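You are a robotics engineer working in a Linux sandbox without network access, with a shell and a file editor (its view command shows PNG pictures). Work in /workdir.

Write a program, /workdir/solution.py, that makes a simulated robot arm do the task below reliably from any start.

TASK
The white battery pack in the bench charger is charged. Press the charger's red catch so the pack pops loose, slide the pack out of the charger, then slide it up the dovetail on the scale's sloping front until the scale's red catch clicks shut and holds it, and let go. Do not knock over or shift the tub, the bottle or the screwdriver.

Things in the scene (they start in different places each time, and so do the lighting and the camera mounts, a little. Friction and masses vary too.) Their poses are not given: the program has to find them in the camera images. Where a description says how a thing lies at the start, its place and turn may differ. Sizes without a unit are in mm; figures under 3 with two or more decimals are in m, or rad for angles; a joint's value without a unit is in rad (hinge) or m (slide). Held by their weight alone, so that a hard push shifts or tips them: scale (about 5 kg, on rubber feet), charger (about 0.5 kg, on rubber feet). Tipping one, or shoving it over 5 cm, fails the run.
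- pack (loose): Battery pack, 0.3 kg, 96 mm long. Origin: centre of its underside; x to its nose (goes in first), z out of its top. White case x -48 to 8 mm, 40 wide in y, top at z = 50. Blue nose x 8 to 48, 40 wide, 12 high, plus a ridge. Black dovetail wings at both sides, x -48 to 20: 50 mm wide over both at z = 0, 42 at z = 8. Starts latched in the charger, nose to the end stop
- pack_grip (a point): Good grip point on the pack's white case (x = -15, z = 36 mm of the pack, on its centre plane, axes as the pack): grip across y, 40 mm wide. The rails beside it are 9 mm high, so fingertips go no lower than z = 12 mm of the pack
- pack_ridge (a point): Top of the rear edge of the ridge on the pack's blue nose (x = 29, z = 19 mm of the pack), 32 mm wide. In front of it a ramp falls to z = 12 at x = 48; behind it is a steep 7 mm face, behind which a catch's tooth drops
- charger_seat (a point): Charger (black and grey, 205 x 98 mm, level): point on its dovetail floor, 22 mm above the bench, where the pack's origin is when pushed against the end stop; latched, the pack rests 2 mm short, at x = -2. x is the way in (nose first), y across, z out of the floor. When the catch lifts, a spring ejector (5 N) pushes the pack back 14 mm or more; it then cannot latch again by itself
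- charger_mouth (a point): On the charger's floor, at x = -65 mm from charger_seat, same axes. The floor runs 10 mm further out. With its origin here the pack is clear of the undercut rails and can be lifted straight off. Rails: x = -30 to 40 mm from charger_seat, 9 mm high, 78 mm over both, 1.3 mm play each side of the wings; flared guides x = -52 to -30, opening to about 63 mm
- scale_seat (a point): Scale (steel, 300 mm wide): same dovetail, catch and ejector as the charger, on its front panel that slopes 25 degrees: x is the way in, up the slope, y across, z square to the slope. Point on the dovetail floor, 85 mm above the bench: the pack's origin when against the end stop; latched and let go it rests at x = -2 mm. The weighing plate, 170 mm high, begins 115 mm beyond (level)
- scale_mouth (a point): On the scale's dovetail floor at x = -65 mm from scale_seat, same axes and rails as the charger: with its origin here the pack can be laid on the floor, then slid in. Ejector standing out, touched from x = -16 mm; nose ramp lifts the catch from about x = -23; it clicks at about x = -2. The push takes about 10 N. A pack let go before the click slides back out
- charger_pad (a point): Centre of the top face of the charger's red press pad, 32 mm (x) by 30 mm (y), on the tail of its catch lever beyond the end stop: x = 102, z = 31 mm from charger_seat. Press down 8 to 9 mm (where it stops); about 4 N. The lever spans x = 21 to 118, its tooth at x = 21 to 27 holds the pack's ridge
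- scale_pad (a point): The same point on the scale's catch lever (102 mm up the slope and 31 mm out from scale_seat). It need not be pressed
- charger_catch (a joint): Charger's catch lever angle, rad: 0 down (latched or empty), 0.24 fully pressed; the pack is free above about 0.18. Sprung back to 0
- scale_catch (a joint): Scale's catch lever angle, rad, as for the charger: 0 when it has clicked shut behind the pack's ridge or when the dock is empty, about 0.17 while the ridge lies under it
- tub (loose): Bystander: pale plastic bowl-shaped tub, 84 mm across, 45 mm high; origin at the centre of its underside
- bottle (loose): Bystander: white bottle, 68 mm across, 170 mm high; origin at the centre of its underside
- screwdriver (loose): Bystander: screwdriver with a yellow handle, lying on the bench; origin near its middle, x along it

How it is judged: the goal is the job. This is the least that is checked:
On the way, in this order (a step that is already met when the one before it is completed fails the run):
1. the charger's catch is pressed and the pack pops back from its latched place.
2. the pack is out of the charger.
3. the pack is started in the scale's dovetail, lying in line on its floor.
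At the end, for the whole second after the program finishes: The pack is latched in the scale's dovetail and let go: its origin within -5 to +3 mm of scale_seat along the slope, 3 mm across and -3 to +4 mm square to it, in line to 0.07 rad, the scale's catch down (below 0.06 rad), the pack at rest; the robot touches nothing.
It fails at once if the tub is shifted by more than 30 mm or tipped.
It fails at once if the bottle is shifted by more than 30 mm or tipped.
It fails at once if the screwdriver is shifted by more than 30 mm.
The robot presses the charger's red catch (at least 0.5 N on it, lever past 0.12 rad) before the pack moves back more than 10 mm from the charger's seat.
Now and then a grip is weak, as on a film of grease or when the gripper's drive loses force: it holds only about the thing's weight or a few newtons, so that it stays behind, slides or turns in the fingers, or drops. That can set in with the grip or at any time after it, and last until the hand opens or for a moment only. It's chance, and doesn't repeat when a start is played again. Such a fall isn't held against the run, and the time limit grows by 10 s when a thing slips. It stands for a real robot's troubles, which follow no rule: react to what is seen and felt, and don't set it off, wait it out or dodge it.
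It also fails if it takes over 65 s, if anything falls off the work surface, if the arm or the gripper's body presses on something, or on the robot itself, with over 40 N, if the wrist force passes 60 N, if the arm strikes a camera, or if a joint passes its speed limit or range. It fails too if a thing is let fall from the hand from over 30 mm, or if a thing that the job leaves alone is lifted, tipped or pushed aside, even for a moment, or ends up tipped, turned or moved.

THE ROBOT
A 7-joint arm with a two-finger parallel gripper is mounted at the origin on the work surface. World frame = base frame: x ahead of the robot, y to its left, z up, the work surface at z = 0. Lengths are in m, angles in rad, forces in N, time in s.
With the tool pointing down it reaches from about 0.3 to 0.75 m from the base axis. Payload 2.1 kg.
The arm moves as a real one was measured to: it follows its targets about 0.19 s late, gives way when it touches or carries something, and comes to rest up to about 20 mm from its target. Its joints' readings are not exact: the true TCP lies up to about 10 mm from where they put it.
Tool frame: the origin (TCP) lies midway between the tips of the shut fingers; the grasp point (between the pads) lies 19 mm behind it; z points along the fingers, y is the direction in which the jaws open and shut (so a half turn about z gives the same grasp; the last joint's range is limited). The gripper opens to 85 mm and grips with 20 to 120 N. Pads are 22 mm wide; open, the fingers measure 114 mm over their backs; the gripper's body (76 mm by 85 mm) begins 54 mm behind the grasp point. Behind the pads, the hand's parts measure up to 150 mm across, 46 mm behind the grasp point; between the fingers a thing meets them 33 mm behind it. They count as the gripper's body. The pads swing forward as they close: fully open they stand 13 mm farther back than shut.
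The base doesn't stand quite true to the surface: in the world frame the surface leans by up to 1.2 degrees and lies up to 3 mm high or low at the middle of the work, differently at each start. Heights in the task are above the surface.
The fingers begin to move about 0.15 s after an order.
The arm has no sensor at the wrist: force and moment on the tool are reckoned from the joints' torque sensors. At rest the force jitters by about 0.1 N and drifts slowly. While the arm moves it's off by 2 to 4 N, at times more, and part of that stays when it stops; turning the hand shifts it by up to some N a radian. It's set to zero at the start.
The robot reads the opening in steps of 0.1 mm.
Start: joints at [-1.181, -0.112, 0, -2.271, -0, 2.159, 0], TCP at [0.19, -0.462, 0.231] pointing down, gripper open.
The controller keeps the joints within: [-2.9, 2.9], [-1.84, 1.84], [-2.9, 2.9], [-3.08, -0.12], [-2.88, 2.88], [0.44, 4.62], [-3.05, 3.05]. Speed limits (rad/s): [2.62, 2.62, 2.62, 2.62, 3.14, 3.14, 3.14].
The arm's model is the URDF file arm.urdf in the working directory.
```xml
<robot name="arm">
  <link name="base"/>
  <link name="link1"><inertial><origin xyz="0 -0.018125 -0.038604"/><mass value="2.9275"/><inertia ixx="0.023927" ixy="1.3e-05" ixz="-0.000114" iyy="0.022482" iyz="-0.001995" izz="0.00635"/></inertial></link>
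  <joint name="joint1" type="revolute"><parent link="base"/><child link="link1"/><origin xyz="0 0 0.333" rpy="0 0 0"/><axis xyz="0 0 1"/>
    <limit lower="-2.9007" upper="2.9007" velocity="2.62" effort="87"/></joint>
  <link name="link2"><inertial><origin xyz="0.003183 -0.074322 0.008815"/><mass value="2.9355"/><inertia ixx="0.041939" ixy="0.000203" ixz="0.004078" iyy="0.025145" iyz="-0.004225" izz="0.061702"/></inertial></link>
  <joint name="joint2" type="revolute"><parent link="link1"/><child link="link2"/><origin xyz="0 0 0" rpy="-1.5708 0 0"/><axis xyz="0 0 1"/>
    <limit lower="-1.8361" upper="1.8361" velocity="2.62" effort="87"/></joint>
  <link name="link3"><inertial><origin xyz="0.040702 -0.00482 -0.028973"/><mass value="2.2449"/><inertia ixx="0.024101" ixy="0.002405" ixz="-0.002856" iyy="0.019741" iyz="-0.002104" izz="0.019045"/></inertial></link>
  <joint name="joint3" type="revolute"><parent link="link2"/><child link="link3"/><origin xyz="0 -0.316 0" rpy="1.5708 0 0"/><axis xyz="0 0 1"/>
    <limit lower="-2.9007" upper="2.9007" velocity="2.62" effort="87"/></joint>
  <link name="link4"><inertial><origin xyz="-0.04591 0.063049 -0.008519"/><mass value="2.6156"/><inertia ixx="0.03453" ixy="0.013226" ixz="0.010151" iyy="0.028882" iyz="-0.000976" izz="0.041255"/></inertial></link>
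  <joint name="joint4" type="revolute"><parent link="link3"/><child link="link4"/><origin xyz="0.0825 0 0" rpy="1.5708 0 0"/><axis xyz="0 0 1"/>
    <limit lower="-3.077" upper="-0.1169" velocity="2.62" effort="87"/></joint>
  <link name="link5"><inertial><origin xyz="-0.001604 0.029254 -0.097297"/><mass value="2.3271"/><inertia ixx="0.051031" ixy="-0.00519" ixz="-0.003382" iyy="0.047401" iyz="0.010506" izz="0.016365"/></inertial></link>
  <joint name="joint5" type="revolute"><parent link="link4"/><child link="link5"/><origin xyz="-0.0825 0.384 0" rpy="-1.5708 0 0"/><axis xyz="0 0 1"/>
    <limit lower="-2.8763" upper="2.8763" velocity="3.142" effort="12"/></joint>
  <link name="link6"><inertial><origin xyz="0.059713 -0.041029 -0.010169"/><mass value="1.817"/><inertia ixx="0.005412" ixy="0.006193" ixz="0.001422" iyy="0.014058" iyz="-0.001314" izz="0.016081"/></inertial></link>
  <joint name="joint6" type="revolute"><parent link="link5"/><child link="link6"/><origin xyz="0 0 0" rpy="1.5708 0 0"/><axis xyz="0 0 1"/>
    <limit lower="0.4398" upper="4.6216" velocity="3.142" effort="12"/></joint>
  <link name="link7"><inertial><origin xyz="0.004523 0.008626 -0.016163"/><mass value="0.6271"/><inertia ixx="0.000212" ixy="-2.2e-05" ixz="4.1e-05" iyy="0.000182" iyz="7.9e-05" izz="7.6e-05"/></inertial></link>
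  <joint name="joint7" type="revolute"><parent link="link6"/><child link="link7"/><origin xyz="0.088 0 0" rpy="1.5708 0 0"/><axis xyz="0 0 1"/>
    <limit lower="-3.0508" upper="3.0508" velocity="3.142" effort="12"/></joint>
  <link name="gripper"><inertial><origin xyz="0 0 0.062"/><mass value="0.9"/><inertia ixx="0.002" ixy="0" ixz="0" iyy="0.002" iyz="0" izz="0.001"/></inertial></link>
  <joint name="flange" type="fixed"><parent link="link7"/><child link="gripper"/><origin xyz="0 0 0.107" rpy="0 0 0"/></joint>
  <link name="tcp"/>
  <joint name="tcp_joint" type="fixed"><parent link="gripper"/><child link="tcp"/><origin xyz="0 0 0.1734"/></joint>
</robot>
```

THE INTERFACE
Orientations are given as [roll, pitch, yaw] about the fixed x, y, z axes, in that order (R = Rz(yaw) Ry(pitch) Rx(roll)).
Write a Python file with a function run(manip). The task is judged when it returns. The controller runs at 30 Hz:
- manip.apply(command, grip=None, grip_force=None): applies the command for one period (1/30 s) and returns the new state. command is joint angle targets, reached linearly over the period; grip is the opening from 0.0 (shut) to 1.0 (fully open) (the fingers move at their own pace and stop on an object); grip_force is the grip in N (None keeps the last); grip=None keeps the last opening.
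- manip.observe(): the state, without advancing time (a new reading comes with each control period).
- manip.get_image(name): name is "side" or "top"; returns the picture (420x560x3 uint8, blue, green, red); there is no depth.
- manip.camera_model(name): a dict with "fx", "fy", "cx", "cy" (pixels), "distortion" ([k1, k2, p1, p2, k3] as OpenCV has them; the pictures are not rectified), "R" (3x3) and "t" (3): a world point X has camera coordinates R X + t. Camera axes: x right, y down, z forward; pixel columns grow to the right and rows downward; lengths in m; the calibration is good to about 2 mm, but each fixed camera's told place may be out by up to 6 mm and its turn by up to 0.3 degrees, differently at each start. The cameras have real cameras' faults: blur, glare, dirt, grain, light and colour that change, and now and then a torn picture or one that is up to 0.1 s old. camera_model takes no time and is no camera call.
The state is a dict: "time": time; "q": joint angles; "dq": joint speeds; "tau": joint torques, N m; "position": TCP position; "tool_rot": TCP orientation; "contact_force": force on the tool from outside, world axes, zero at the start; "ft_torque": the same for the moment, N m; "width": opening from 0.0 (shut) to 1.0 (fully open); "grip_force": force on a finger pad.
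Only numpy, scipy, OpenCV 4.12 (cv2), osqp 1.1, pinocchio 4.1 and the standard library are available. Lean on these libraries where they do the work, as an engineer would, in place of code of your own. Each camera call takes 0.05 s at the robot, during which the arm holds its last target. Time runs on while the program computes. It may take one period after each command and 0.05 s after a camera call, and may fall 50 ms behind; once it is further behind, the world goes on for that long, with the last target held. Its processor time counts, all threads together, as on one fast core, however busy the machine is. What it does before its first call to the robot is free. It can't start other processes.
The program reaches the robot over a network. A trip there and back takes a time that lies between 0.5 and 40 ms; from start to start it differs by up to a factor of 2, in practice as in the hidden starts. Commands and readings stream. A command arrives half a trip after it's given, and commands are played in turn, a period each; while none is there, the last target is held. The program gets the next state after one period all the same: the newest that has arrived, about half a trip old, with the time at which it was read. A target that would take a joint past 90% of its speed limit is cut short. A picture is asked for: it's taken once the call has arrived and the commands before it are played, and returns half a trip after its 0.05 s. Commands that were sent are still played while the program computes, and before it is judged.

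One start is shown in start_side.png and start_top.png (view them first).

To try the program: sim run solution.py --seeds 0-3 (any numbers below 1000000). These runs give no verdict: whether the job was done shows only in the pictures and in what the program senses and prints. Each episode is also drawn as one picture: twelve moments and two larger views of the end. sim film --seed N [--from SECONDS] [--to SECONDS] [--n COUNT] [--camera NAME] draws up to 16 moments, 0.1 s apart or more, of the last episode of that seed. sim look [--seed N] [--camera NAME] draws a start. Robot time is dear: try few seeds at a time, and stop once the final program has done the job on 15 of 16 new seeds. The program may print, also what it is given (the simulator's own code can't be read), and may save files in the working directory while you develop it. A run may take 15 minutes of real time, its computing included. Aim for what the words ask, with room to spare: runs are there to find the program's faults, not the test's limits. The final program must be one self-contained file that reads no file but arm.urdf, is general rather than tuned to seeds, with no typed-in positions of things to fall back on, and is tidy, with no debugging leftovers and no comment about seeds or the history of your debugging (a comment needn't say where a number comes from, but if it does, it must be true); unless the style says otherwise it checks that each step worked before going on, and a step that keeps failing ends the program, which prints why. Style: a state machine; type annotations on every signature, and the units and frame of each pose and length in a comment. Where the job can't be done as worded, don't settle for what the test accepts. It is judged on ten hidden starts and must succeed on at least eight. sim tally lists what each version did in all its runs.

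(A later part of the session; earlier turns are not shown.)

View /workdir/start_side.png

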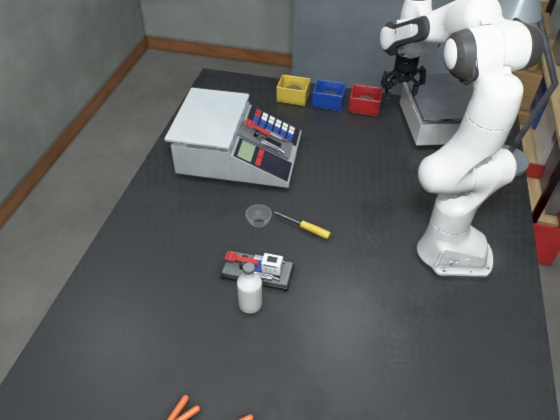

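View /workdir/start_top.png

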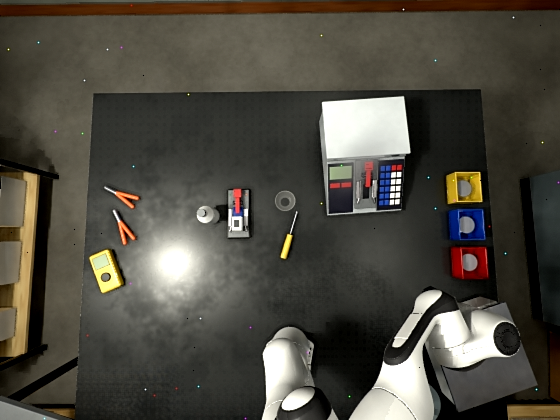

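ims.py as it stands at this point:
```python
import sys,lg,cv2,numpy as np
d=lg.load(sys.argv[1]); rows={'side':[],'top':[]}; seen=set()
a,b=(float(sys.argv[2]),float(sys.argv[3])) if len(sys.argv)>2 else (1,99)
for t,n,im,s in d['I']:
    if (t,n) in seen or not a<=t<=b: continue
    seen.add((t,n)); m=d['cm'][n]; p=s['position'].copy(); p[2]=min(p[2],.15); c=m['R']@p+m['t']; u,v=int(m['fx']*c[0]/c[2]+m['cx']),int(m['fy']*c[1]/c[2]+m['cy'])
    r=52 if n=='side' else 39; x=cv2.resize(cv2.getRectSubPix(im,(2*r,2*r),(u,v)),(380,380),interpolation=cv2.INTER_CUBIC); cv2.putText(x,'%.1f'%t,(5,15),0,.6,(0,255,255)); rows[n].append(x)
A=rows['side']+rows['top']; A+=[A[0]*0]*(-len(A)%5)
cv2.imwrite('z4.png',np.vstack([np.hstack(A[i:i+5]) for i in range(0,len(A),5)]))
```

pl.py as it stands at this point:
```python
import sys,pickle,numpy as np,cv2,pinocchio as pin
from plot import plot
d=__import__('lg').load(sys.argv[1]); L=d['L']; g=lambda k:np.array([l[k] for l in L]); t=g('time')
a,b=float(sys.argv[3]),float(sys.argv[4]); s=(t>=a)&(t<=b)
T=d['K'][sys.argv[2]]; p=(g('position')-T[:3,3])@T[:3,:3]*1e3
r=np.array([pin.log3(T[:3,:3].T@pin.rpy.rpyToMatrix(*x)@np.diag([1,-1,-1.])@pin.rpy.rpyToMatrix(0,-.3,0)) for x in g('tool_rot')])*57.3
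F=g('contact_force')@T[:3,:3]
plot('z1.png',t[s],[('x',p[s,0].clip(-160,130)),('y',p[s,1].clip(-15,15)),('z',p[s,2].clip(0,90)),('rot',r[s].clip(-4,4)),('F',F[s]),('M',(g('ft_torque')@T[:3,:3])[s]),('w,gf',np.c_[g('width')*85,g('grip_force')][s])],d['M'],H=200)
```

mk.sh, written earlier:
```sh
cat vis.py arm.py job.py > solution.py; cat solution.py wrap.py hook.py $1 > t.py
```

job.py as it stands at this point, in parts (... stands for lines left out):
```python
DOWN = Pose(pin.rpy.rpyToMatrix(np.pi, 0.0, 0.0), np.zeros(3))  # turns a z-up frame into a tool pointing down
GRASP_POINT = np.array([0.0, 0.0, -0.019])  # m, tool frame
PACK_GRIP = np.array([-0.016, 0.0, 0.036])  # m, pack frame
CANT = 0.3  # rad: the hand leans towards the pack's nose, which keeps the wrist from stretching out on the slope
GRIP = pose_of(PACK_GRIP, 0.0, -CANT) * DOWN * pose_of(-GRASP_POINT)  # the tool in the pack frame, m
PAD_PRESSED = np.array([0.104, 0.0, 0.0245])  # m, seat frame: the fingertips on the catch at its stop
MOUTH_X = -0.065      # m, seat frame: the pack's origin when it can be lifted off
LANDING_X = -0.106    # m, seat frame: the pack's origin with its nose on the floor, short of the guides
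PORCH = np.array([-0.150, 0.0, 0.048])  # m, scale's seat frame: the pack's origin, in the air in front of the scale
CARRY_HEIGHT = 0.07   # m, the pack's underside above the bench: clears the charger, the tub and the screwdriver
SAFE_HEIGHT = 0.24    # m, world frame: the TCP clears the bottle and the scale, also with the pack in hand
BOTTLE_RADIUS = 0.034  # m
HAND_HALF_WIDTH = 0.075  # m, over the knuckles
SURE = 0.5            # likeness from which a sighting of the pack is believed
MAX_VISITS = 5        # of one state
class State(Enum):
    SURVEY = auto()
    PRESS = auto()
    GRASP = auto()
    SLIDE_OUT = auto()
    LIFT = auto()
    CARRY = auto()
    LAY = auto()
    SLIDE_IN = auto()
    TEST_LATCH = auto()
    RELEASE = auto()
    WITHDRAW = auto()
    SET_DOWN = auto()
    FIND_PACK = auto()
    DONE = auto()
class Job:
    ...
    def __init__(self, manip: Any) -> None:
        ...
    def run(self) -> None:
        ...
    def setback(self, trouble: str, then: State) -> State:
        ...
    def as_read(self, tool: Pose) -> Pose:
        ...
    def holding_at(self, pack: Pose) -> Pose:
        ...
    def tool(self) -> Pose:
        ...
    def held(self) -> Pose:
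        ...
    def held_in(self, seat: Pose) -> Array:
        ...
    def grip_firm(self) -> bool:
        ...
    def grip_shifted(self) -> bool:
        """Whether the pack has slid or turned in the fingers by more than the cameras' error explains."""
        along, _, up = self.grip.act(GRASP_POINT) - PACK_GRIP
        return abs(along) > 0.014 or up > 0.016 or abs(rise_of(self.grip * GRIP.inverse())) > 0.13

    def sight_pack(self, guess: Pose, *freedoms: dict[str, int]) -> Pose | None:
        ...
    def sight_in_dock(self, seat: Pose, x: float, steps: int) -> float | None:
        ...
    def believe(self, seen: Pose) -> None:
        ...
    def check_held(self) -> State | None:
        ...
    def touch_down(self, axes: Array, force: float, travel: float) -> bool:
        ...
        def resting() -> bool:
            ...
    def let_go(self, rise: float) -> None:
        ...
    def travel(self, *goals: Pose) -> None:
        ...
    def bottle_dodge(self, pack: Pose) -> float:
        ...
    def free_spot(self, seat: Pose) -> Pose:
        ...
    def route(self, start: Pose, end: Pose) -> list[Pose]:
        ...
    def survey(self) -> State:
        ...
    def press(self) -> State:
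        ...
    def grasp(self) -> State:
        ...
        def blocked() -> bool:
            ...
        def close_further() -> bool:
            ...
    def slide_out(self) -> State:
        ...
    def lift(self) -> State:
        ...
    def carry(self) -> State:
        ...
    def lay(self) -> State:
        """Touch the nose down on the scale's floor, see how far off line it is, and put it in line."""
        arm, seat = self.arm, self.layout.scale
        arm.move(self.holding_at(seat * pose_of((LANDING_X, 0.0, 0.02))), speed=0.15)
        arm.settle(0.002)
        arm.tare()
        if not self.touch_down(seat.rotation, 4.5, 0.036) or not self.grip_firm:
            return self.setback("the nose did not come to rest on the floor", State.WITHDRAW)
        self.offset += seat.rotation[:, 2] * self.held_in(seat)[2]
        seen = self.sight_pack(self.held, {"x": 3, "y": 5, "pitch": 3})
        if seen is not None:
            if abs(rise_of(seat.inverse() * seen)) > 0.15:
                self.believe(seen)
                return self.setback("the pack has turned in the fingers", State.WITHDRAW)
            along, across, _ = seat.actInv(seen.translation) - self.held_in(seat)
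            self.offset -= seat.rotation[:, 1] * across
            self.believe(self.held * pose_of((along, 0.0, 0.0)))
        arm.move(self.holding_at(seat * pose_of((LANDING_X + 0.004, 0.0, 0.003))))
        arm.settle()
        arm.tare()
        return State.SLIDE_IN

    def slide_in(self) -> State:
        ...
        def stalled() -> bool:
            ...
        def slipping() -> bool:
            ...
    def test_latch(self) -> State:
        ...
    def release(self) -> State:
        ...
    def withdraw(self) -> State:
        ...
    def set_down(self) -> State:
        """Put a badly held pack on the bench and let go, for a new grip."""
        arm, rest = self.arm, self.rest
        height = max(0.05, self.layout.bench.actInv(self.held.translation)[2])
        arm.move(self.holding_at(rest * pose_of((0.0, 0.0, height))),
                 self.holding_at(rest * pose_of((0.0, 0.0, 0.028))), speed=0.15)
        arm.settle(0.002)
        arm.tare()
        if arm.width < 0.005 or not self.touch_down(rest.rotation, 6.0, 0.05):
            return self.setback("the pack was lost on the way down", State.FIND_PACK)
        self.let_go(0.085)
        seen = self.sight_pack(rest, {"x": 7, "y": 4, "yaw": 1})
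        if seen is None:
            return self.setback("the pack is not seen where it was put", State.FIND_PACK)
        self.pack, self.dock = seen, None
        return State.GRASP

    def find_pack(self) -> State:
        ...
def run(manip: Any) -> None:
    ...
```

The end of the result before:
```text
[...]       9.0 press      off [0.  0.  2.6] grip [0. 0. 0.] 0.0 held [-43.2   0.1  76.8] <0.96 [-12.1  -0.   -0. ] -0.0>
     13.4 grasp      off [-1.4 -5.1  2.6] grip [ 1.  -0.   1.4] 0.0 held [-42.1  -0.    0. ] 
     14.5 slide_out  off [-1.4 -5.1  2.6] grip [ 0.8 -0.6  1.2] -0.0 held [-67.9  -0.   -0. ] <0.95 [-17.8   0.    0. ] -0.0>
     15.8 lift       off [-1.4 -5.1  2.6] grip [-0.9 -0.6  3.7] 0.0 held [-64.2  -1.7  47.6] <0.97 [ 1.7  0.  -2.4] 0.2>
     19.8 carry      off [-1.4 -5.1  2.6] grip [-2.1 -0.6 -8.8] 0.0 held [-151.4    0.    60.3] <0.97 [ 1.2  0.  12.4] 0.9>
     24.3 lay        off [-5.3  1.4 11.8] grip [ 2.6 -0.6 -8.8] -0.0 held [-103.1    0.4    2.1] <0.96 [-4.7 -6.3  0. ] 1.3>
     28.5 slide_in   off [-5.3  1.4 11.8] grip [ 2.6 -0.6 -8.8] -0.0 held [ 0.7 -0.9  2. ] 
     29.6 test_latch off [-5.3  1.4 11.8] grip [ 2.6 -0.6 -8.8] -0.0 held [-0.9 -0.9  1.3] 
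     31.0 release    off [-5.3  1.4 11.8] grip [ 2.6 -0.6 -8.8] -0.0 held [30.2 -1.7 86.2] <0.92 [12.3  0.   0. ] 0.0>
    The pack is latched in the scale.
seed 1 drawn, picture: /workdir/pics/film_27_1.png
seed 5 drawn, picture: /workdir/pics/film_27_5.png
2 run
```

```bash
cd /workdir; python3 ims.py 298; python3 pl.py 298 S 13 30
```

View /workdir/z4.png

View /workdir/z1.png

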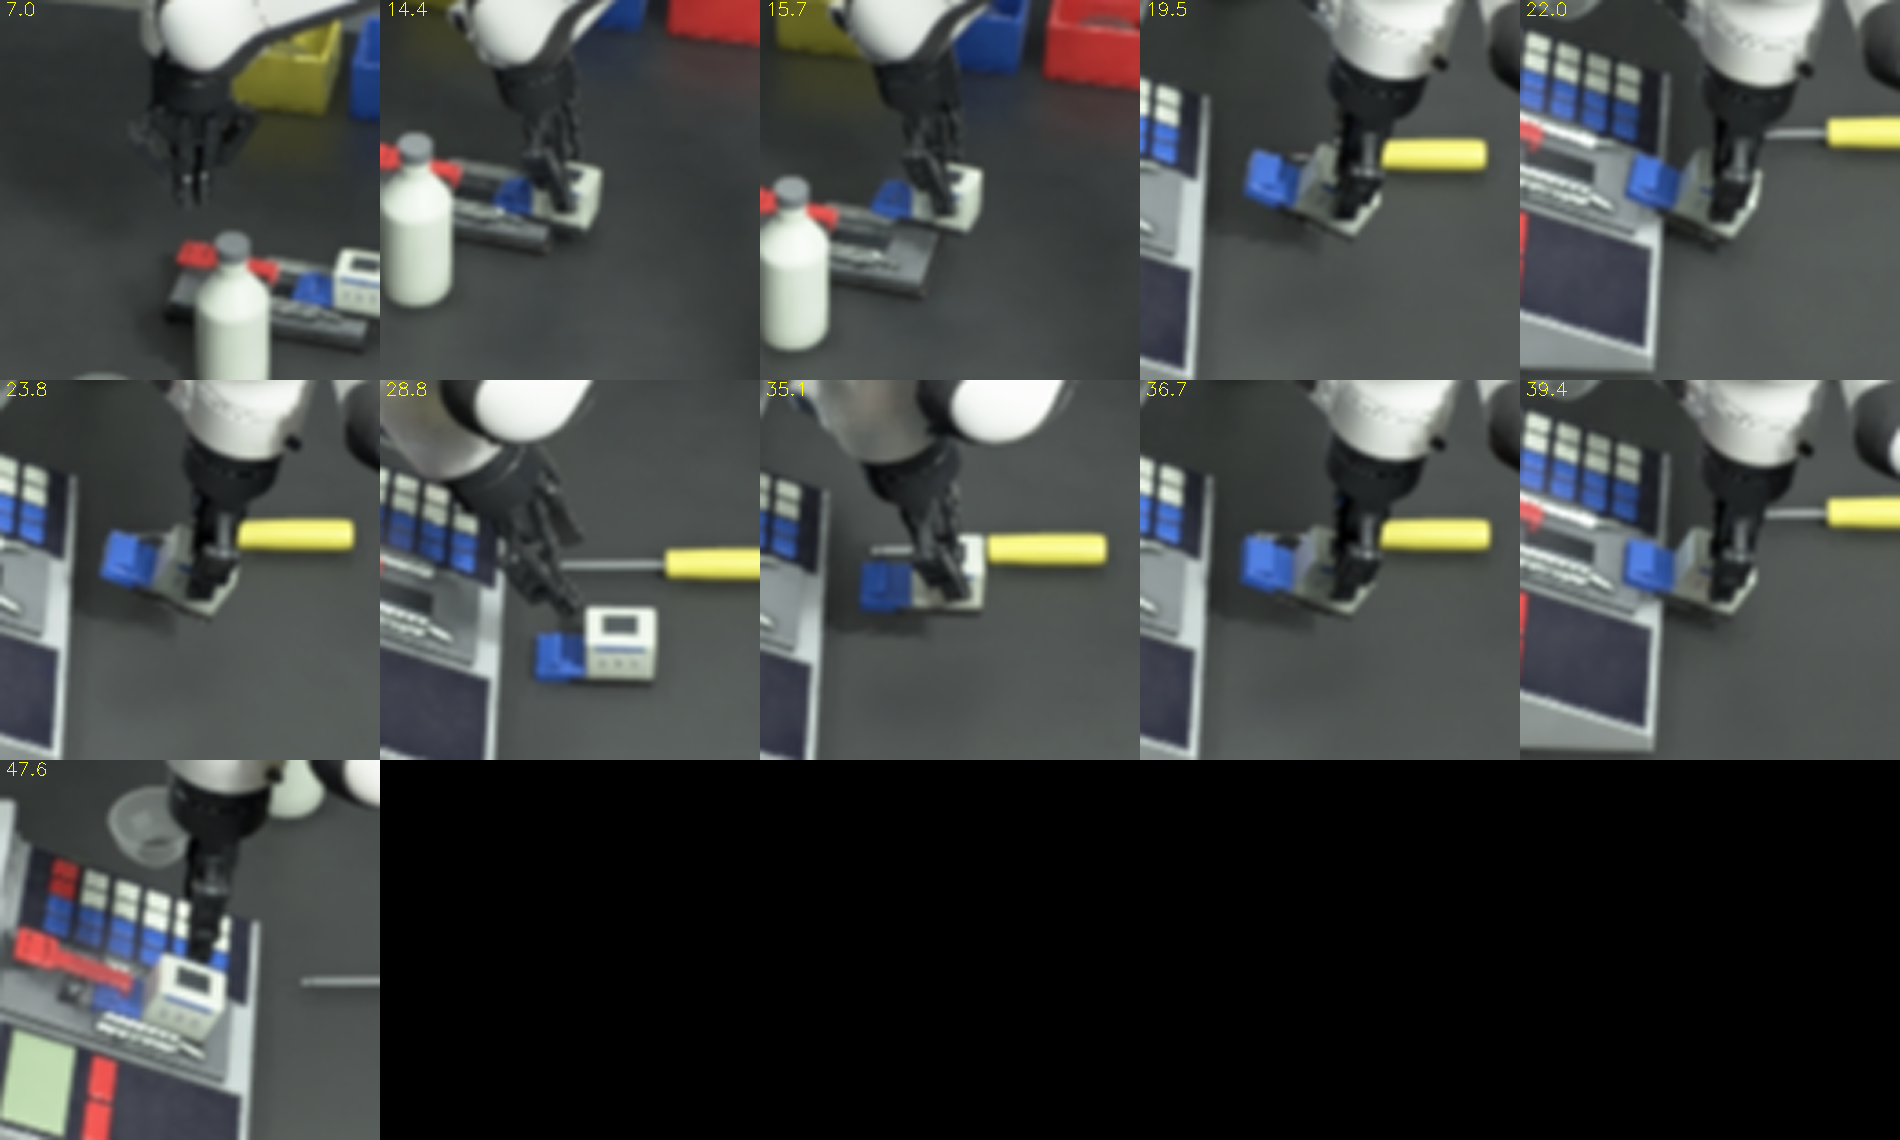

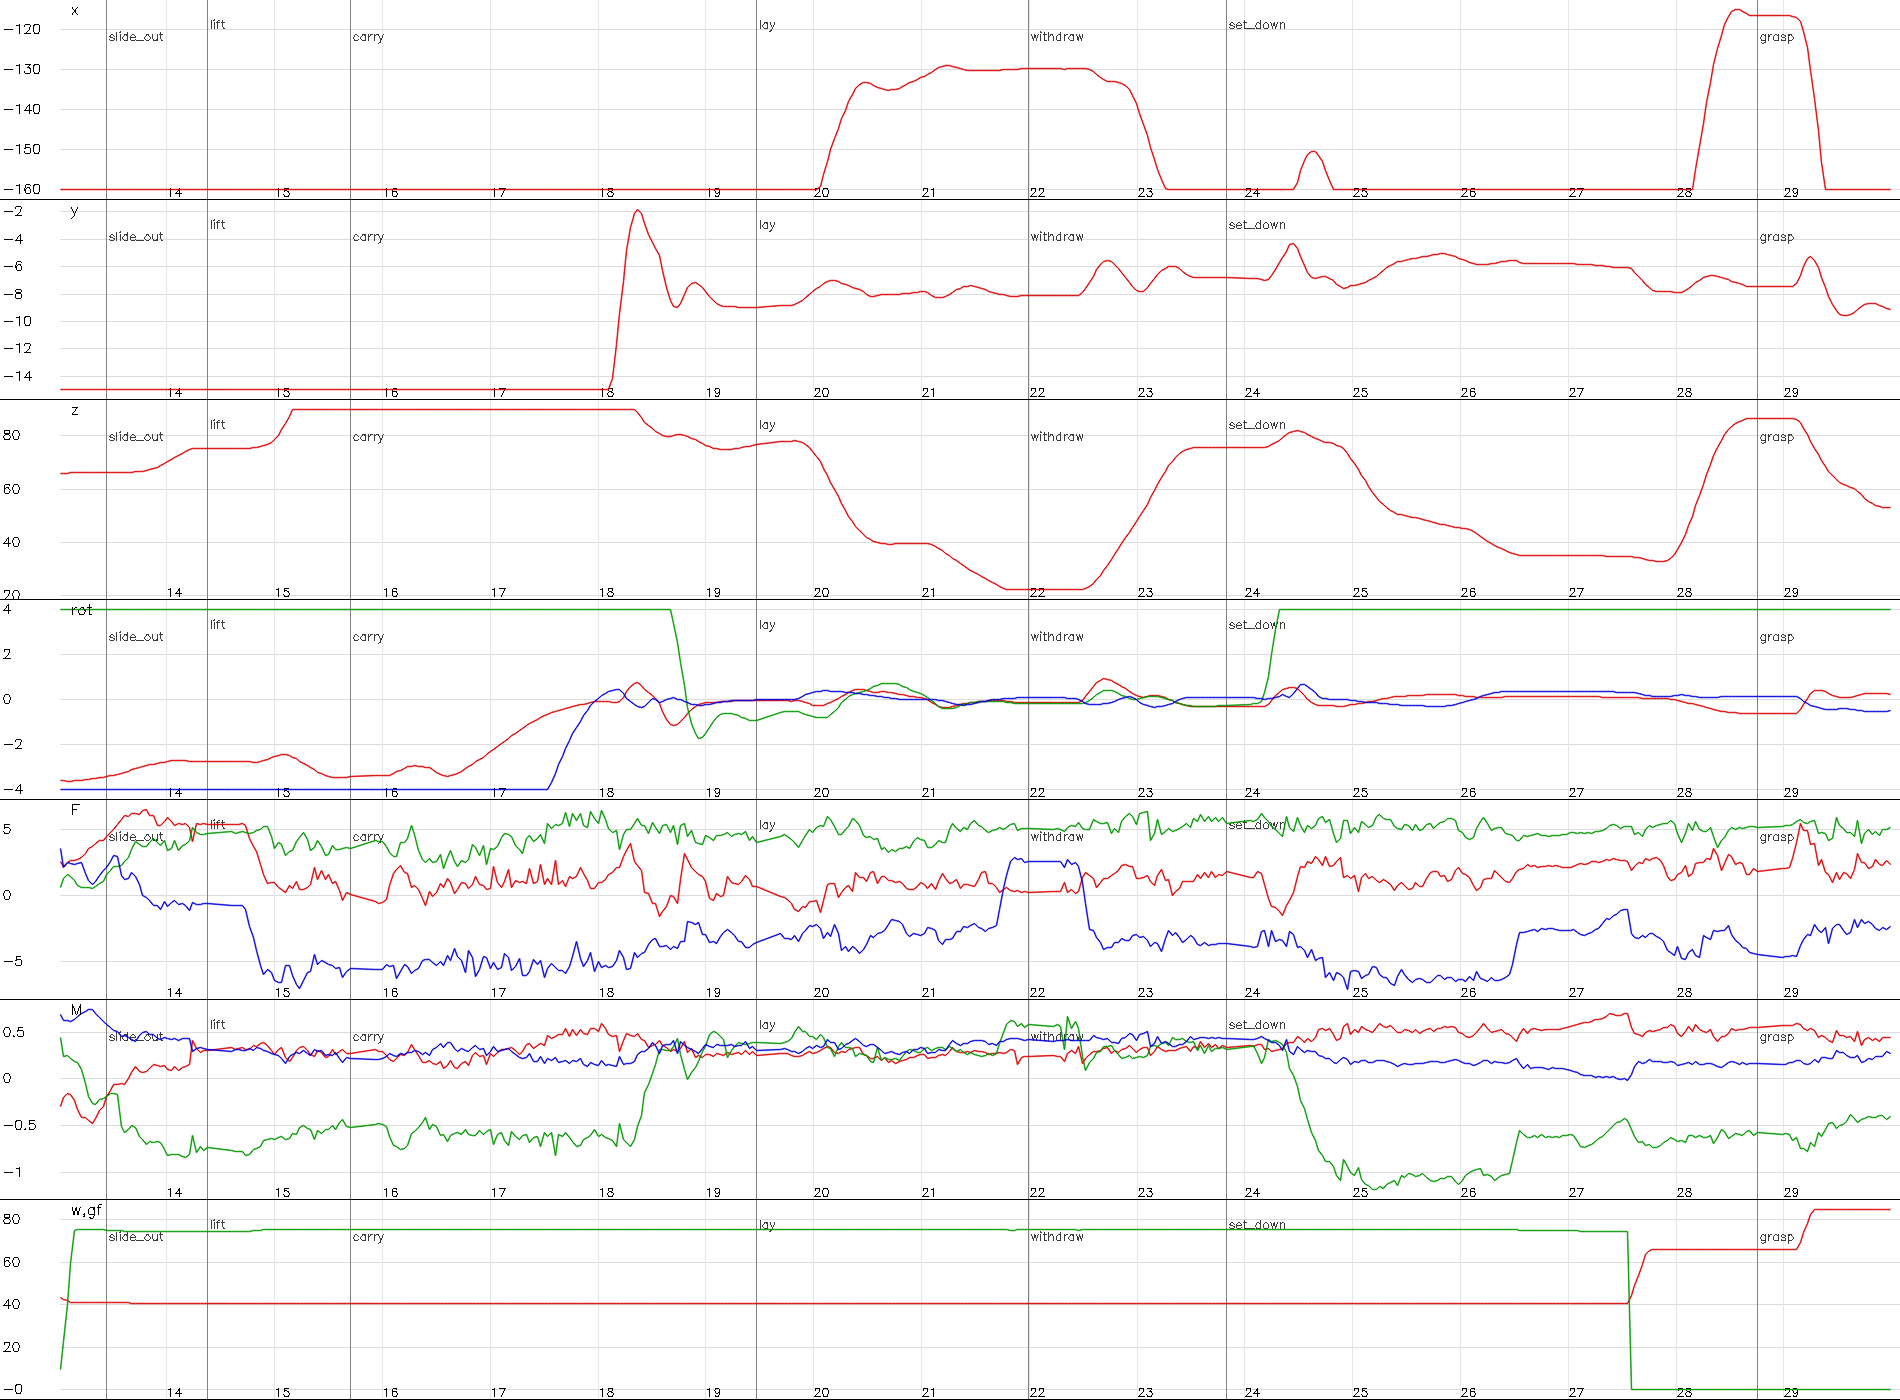

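```bash
cd /workdir; python3 - <<'E'
s=open('job.py').read()
s=s.replace("        self.offset += seat.rotation[:, 2] * self.held_in(seat)[2]\n","        self.believe(self.held * pose_of((0.0, 0.0, -self.held_in(seat)[2])))\n")
s=s.replace("up > 0.016","up > 0.018").replace("(LANDING_X, 0.0, 0.02)","(LANDING_X, 0.0, 0.024)").replace("4.5, 0.036)","4.5, 0.044)")
s=s.replace("""        arm.move(self.holding_at(rest * pose_of((0.0, 0.0, height))),
                 self.holding_at(rest * pose_of((0.0, 0.0, 0.028))), speed=0.15)
""","""        tilt = max(0.0, -rise_of(self.grip * GRIP.inverse()) - 0.25)  # rad, kept so that the hand leans no further
        arm.move(*(self.holding_at(rest * pose_of((0.0, 0.0, z + 0.048 * tilt), 0.0, tilt)) for z in (height, 0.026)),
                 speed=0.15)
""")
open('job.py','w').write(s)
E
sh mk.sh; sim run t.py --seeds 7-14 | grep -v drawn
```

```text
seed 7: ran (31.88 s, 0.94 s of it while the program computed)
  peaks (forces smoothed over 0.04 s; joint_speed as a share of its limit): {'wrist_N': 20.89, 'joint_speed': 0.36}
  printed:
    logs/061735_615.pkl
     C [ 426.6 -300.3   19.2] S [498.  185.7  86.8] bottle [  4.1 122.6 -22. ] True
      8.7 press      off [0.  0.  2.5] grip [0. 0. 0.] 0.0 held [-39.5  -6.1  76.2] <0.78 [-9.9  0.   0. ] 0.0>
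     13.3 grasp      off [ 1.4 -7.4  2.5] grip [ 0.7 -0.   0.4] -0.0 held [-39.9  -0.    0. ] 
     14.4 slide_out  off [ 1.4 -7.4  2.5] grip [-0.   1.4 -0.1] -0.0 held [-65.8  -0.    0. ] <0.90 [-17.3   0.   -0. ] 0.0>
     15.8 lift       off [ 1.4 -7.4  2.5] grip [0.2 1.4 0. ] -0.0 held [-66.7  -0.3  48.6] <0.89 [-0.2 -0.  -0.1] 0.2>
     20.4 carry      off [ 1.4 -7.4  2.5] grip [ 2.3  1.4 -9. ] 0.0 held [-153.9   -0.8   55.4] <0.90 [-2.1 -0.   9. ] -0.4>
     23.6 lay        off [ 2.1 -0.3  2.5] grip [6.4 1.4 1.9] -0.0 held [-102.3    0.1    2.3] <0.90 [-4.2 -7.2  0. ] -0.5>
     27.9 slide_in   off [ 2.1 -0.3  2.5] grip [6.4 1.4 1.9] -0.0 held [-0.4 -1.4  2.8] 
     29.0 test_latch off [ 2.1 -0.3  2.5] grip [6.4 1.4 1.9] -0.0 held [-1.7 -1.6  3.2] 
     30.4 release    off [ 2.1 -0.3  2.5] grip [6.4 1.4 1.9] -0.0 held [26.7 -2.3 87.5] <0.88 [12.2  0.   0. ] 0.0>
    The pack is latched in the scale.
seed 8: stopped at 85.00 s: out of time (85.0 s, 0.85 s of it while the program computed)
  peaks (forces smoothed over 0.04 s; joint_speed as a share of its limit): {'wrist_N': 19.45, 'joint_speed': 0.72}
  printed:
    logs/061735_526.pkl
     C [486.7 150.3  22.1] S [ 548.9 -305.    85.4] bottle [-14.  122.9 -22. ] True
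      9.4 press      off [0.  0.  4.1] grip [0. 0. 0.] 0.0 held [-49.   -9.3  76.8] <0.83 [-18.   0.   0.] -0.0>
     13.7 grasp      off [-0.1 -1.2  4.1] grip [ 1.2 -0.   1.4] 0.0 held [-48.   0.   0.] 
     14.6 slide_out  off [-0.1 -1.2  4.1] grip [-0.6  2.2  0.4] 0.0 held [-67.6   0.    0. ] <0.74 [-16.1   0.    0. ] -0.0>
     16.0 lift       off [-0.1 -1.2  4.1] grip [-1.2  2.2 -2.9] 0.0 held [-64.   -1.4  53.6] <0.74 [0.6 0.  3.3] 3.0> <0.74 [0.6 0.  3.3] 3.0>
     20.2 carry      off [-0.1 -1.2  4.1] grip [-6.5  2.2 -1.1] 0.0 held [-148.1   -1.3   47. ] <0.86 [ 5.2  0.  -1.8] 3.7>
     25.2 lay        off [ 0.1 -2.6  4.1] grip [-4.8  2.2 -1.4] -0.0 held [-101.1    0.3    1.2] <0.80 [-1.7  1.4 -0. ] 3.0>
    28.5 s: the pack jammed; next WITHDRAW
     28.5 slide_in   off [ 0.1 -2.6  4.1] grip [0.2 1.8 2.8] -0.0 held [-53.4   0.    0. ] <0.73 [10.1  0.  -0. ] 0.0>
     31.1 withdraw   off [ 0.1 -2.6  4.1] grip [-5.9  1.8 -2.7] -0.0 held [-145.2    0.4   54.4] <0.85 [6.2 0.  5.5] 4.0>
     35.3 lay        off [ 0.1 -2.8  4.1] grip [-5.1  1.8 -1.5] 0.0 held [-101.8   -1.4    1.4] <0.82 [-0.8  0.2  0. ] 3.0>
    38.4 s: the pack jammed; next WITHDRAW
     38.4 slide_in   off [ 0.1 -2.8  4.1] grip [0.2 1.7 2.8] 0.0 held [-53.6   0.    0. ] <0.71 [9.8 0.  0. ] 0.0>
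     41.0 withdraw   off [ 0.1 -2.8  4.1] grip [-5.8  1.7 -3. ] 0.0 held [-145.2    0.2   54.9] <0.86 [5.9 0.  5.8] 3.8>
     45.5 set_down   off [ 0.1 -2.8  4.1] grip [-5.8  1.7 -3. ] 0.0 held [-120.9   -2.    60.2] <0.77 [-0.7 -1.2  0. ] 0.0>
     50.3 grasp      off [ 0.2 -3.8  4.1] grip [ 0.4 -0.  -0. ] 0.0 held [ -66.1 -481.6  -22. ] 
     51.6 lift       off [ 0.2 -3.8  4.1] grip [ 0.3 -0.  -4.5] 0.0 held [ -66.5 -484.    53.9] <0.83 [0.1 0.  4.5] 0.4>
     53.3 carry      off [ 0.2 -3.8  4.1] grip [-2.2 -0.  -6.5] 0.0 held [-151.4   -0.7   50.3] <0.86 [2.5 0.  1.9] 0.3>
    58.3 s: the pack has turned in the fingers; next WITHDRAW
     58.3 lay        off [ 0.2 -3.8  4.1] grip [ -2.9  -8.3 -10.4] -18.4 held [-98.    7.7  -0. ] <0.79 [7.8 8.3 0. ] 18.4>
    60.5 s: the grip has given way; next SET_DOWN
     60.5 withdraw   off [ 0.2 -3.8  4.1] grip [ -4.7  -8.3 -11.5] -18.4 held [-145.5    0.3   60.9] <0.83 [1.8 0.  1.1] 3.0>
     65.5 set_down   off [ 0.2 -3.8  4.1] grip [ -4.7  -8.3 -11.5] -18.4 held [-104.1   -1.    51.4] <0.75 [-10.6 -11.3  -0. ] 0.0>
     70.6 grasp      off [ 0.4 -5.4  4.1] grip [0.5 0.  0.1] -0.0 held [ -74.  -493.5  -22. ] 
     71.9 lift       off [ 0.4 -5.4  4.1] grip [ 0.3  0.  -5.1] -0.0 held [ -75.  -494.6   54.5] <0.82 [0.2 0.  5.2] -0.2>
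     73.6 carry      off [ 0.4 -5.4  4.1] grip [-2.3  0.  -7.3] -0.0 held [-151.3   -0.7   49.8] <0.86 [ 2.6 -0.   2.2] 0.2>
     78.6 lay        off [-0.5  1.6  4.1] grip [ 3.   0.  -1.5] -0.0 held [-102.9   -0.7    1.8] <0.84 [-5.3 -7.   0. ] -1.2>
     82.9 slide_in   off [-0.5  1.6  4.1] grip [ 3.   0.  -1.5] -0.0 held [-0.9 -1.1  1. ] 
     84.0 test_latch off [-0.5  1.6  4.1] grip [ 3.   0.  -1.5] -0.0 held [-2.1 -0.6  1. ] 
seed 9: ran (34.53 s, 0.72 s of it while the program computed)
  peaks (forces smoothed over 0.04 s; joint_speed as a share of its limit): {'wrist_N': 18.98, 'joint_speed': 0.41}
  printed:
    logs/061735_508.pkl
     C [ 460.7 -287.6   23.1] S [541.4 260.2  83. ] bottle [ 36.9 138.4 -22. ] True
      8.7 press      off [0.  0.  3.6] grip [0. 0. 0.] 0.0 held [-41.1   0.5  76.2] <0.93 [-11.3   0.    0. ] -0.0>
     13.4 grasp      off [ 1.8 -6.7  3.6] grip [ 0.3 -0.   3.1] 0.0 held [-41.3   0.   -0. ] 
     14.5 slide_out  off [ 1.8 -6.7  3.6] grip [ 0.5 -2.2  3.3] 0.0 held [-68.   0.  -0.] <0.93 [-18.1   0.    0. ] -0.0>
     15.8 lift       off [ 1.8 -6.7  3.6] grip [-0.9 -2.2  3.7] 0.0 held [-66.5  -2.2  49.4] <0.93 [ 1.4  0.  -0.4] 1.3>
     20.3 carry      off [ 1.8 -6.7  3.6] grip [ 3.3 -2.2 -7. ] 0.0 held [-155.5    0.5   58.5] <0.94 [-4.2 -0.  10.7] 1.0>
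     23.9 lay        off [ 1.2 -2.   3.6] grip [ 8.2 -2.2  1.2] 0.0 held [-101.9    0.     2.1] <0.94 [-4.9 -4.8  0. ] 2.0>
     28.2 slide_in   off [ 1.2 -2.   3.6] grip [ 8.2 -2.2  1.2] 0.0 held [ 0.5 -3.9  0.9] 
     29.3 test_latch off [ 1.2 -2.   3.6] grip [ 8.2 -2.2  1.2] 0.0 held [-0.8 -4.   0.4] 
    30.7 s: the pack is not seen at the scale's seat; next FIND_PACK
     30.7 release    off [ 1.2 -2.   3.6] grip [ 8.2 -2.2  1.2] 0.0 held [28.7 -4.4 84.7] <0.77 [4.9 0.  0. ] 0.0>
     32.8 find_pack  off [ 1.2 -2.   3.6] grip [ 8.2 -2.2  1.2] 0.0 held [ -78.7 -365.3  231.3] <0.08 [-8.8  0.   0. ] -0.0> <0.88 [25.9  0.   0. ] 0.0>
    The pack is latched in the scale.
seed 10: ran (32.68 s, 0.5 s of it while the program computed)
  peaks (forces smoothed over 0.04 s; joint_speed as a share of its limit): {'wrist_N': 18.65, 'joint_speed': 0.51}
  printed:
    logs/061735_771.pkl
     C [495.2 273.   25. ] S [ 606.2 -237.3   81.3] bottle [ 26.3 123.  -22. ] True
      9.6 press      off [0.  0.  5.6] grip [0. 0. 0.] 0.0 held [-46.7  -0.9  76.6] <0.93 [-15.6  -0.    0. ] 0.0>
     14.0 grasp      off [ 0.6 -2.8  5.6] grip [1.5 0.  1. ] 0.0 held [-45.6   0.   -0. ] 
     14.9 slide_out  off [ 0.6 -2.8  5.6] grip [ 1.2 -1.7  1. ] 0.0 held [-65.9  -0.   -0. ] <0.88 [-17.7   0.    0. ] 0.0>
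     16.3 lift       off [ 0.6 -2.8  5.6] grip [ 0.4 -1.7  1.1] 0.0 held [-64.    0.1  49.6] <0.89 [ 0.7  0.  -0.1] 1.1>
     20.1 carry      off [ 0.6 -2.8  5.6] grip [-3.6 -1.7 -1.3] 0.0 held [-147.5    0.2   50.5] <0.90 [4.  0.  2.5] 1.5>
     24.4 lay        off [ 0.9 -0.7  5.6] grip [-2.1 -1.7  1.5] 0.0 held [-101.9   -1.5    1.3] <0.90 [-1.5 -2.2  0. ] 3.3>
     28.7 slide_in   off [ 0.9 -0.7  5.6] grip [-2.1 -1.7  1.5] 0.0 held [ 0.9 -2.2  1.5] 
     29.8 test_latch off [ 0.9 -0.7  5.6] grip [-2.1 -1.7  1.5] 0.0 held [-0.3 -2.1  1.3] 
     31.2 release    off [ 0.9 -0.7  5.6] grip [-2.1 -1.7  1.5] 0.0 held [28.9 -2.4 87.8] <0.90 [13.4 -0.   0. ] 0.0>
    The pack is latched in the scale.
seed 11: ran (37.26 s, 1.94 s of it while the program computed)
  peaks (forces smoothed over 0.04 s; joint_speed as a share of its limit): {'wrist_N': 17.75, 'joint_speed': 0.5}
  printed:
    logs/061819_679.pkl
    0.0 s: the scale or the charger is not made out; next SURVEY
    0.0 s: the scale or the charger is not made out; next SURVEY
     C [426.5 268.5  22.7] S [ 515.9 -278.7   84.3] bottle [ -9.8 112.1 -22. ] True
     13.0 press      off [ 0.   0.  -0.1] grip [0. 0. 0.] 0.0 held [-42.5 -10.6  76.6] <0.89 [-13.1  -0.    0. ] 0.0>
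     17.4 grasp      off [-0.8 -3.2 -0.1] grip [1.  0.  2.1] 0.0 held [-43.1   0.   -0. ] 
     18.4 slide_out  off [-0.8 -3.2 -0.1] grip [0.2 0.1 1.7] 0.0 held [-67.3   0.    0. ] <0.74 [-17.2   0.   -0. ] 0.0>
     19.7 lift       off [-0.8 -3.2 -0.1] grip [ 1.8  0.1 -1.5] 0.0 held [-67.1  -1.   52.3] <0.83 [-1.6  0.   3.2] -1.1>
     23.9 carry      off [-0.8 -3.2 -0.1] grip [-3.6  0.1  3.2] 0.0 held [-145.9   -1.4   43.5] <0.84 [ 5.4  0.  -4.7] 0.9>
     29.1 lay        off [-0.5 -1.4 -0.1] grip [-2.8  0.1  6.7] -0.0 held [-101.8   -1.3    0.8] <0.86 [-0.8 -1.8  0. ] 0.9>
     33.3 slide_in   off [-0.5 -1.4 -0.1] grip [-2.8  0.1  6.7] -0.0 held [-1.8  0.5  3.2] 
     34.4 test_latch off [-0.5 -1.4 -0.1] grip [-2.8  0.1  6.7] -0.0 held [-2.9  0.7  3. ] 
     35.8 release    off [-0.5 -1.4 -0.1] grip [-2.8  0.1  6.7] -0.0 held [26.1  0.5 88.5] <0.78 [12. -0.  0.] -0.0>
    The pack is latched in the scale.
seed 12: ran (36.64 s, 1.26 s of it while the program computed)
  peaks (forces smoothed over 0.04 s; joint_speed as a share of its limit): {'wrist_N': 51.61, 'joint_speed': 0.58}
  printed:
    logs/061822_709.pkl
     C [ 482.8 -299.    25.2] S [575.8 145.6  83.2] bottle [ 40.  237.3 -22. ] False
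      8.4 press      off [0.  0.  7.4] grip [0. 0. 0.] 0.0 held [-39.5  -0.1  76.8] <0.59 [-9.3  0.   0. ] 0.0>
     13.2 grasp      off [-1.4 -6.5  7.4] grip [ 0.7 -0.   2.8] -0.0 held [-39.3   0.    0. ] 
     14.2 slide_out  off [-1.4 -6.5  7.4] grip [1.1 1.8 2. ] 0.0 held [-67.5  -0.   -0. ] <0.64 [-18.4  -0.    0. ] 0.0>
     15.6 lift       off [-1.4 -6.5  7.4] grip [ 5.4  1.8 -8.9] -0.0 held [-68.6  -2.   60.4] <0.59 [-4.3  0.  11. ] -6.8> <0.56 [-6.5  0.  16.2] -10.0>
     20.5 carry      off [-1.4 -6.5  7.4] grip [12.9  1.8 -1.6] -0.0 held [-159.3    0.2   39.8] <0.58 [-7.5  0.  -7.4] 3.8> <0.53 [  2.8   0.  -23.2] 35.7>
     24.8 lay        off [-1.2 -4.3  7.4] grip [15.9  1.8  1.5] -0.0 held [-101.5    1.     2.3] <0.64 [-3.  -2.2  0. ] 7.2>
    29.1 s: the pack jammed; next WITHDRAW
     29.1 slide_in   off [-1.2 -4.3  7.4] grip [15.9  1.8  1.5] -0.0 held [-12.1  -1.5   3.2] <0.50 [ 0.5  0.  -0. ] 0.0>
    34.1 s: the grip has given way; next SET_DOWN
     34.1 withdraw   off [-1.2 -4.3  7.4] grip [15.9  1.8  1.5] -0.0 held [-114.2   17.2   46.5] <0.25 [-0.2  0.  -8.2] 10.9> <0.26 [ 10.3   0.  -15. ] 30.3>
    Stopped: the arm ran into something
seed 13: ran (32.25 s, 0.55 s of it while the program computed)
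  peaks (forces smoothed over 0.04 s; joint_speed as a share of its limit): {'wrist_N': 20.11, 'joint_speed': 0.49}
  printed:
    logs/061826_569.pkl
     C [ 511.9 -329.6   21.4] S [562.7 166.8  85.4] bottle [  1.7 131.  -22. ] True
      8.7 press      off [0.  0.  4.6] grip [0. 0. 0.] 0.0 held [-50.1   0.2  76.9] <0.92 [-19.   0.   0.] -0.0>
     13.5 grasp      off [-1.5 -4.9  4.6] grip [ 1.3 -0.   2.2] -0.0 held [-49.  -0.   0.] 
     14.3 slide_out  off [-1.5 -4.9  4.6] grip [-0.  -0.3  2.3] 0.0 held [-64.7  -0.   -0. ] <0.93 [-16.7   0.    0. ] -0.0>
     15.6 lift       off [-1.5 -4.9  4.6] grip [-1.2 -0.3  3. ] -0.0 held [-61.8  -2.   49.1] <0.93 [ 1.2 -0.  -0.8] 0.4>
     19.8 carry      off [-1.5 -4.9  4.6] grip [-1.4 -0.3 -8.7] -0.0 held [-152.6    1.3   59.8] <0.94 [ 0.2 -0.  11.7] 1.8>
     23.9 lay        off [-1.   0.9  4.6] grip [ 3.8 -0.3  0.5] -0.0 held [-101.3    0.6    2.2] <0.93 [-5.1 -5.8 -0. ] 1.1>
     28.2 slide_in   off [-1.   0.9  4.6] grip [ 3.8 -0.3  0.5] -0.0 held [ 0.3 -3.5  1.2] 
     29.4 test_latch off [-1.   0.9  4.6] grip [ 3.8 -0.3  0.5] -0.0 held [-1.1 -3.9  1. ] 
     30.7 release    off [-1.   0.9  4.6] grip [ 3.8 -0.3  0.5] -0.0 held [27.2 -4.4 86.5] <0.91 [12.4  0.   0. ] 0.0>
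    The pack is latched in the scale.
seed 14: ran (33.84 s, 0.69 s of it while the program computed)
  peaks (forces smoothed over 0.04 s; joint_speed as a share of its limit): {'wrist_N': 20.69, 'joint_speed': 0.39}
  printed:
    logs/061911_115.pkl
     C [ 471.9 -369.6   22.9] S [548.9 156.7  84.9] bottle [ 28.7 126.3 -22. ] False
      8.8 press      off [0.  0.  6.8] grip [0. 0. 0.] 0.0 held [-44.4   1.   76.4] <0.83 [-13.6  -0.    0. ] 0.0>
     13.2 grasp      off [ 0.6 -4.8  6.9] grip [-0.3 -0.   1.5] -0.0 held [-43.6   0.    0. ] 
     14.3 slide_out  off [ 0.6 -4.8  6.9] grip [-0.2 -0.2  1.3] -0.0 held [-68.1  -0.   -0. ] <0.87 [-18.2   0.   -0. ] 0.0>
     15.6 lift       off [ 0.6 -4.8  6.9] grip [-1.4 -0.2  2.6] -0.0 held [-64.8  -2.3  48.8] <0.85 [ 1.2  0.  -1.3] 2.3>
     21.0 carry      off [ 0.6 -4.8  6.9] grip [ 2.6 -0.2 -5. ] 0.0 held [-154.7    0.7   53.3] <0.87 [-3.9  0.   7.6] 2.6>
     25.4 lay        off [ 0.8 -6.2  6.9] grip [ 3.2 -0.2 -4.1] 0.0 held [-102.6    1.1    1.3] <0.84 [-0.7  1.3 -0. ] 4.0>
     29.8 slide_in   off [ 0.8 -6.2  6.9] grip [ 3.2 -0.2 -4.1] 0.0 held [1.8 0.2 3. ] 
     30.9 test_latch off [ 0.8 -6.2  6.9] grip [ 3.2 -0.2 -4.1] 0.0 held [0.3 0.2 2.9] 
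     32.3 release    off [ 0.8 -6.2  6.9] grip [ 3.2 -0.2 -4.1] 0.0 held [29.7 -0.2 88.9] <0.78 [11.3  0.  -0. ] -0.0>
    The pack is latched in the scale.
8 run
```

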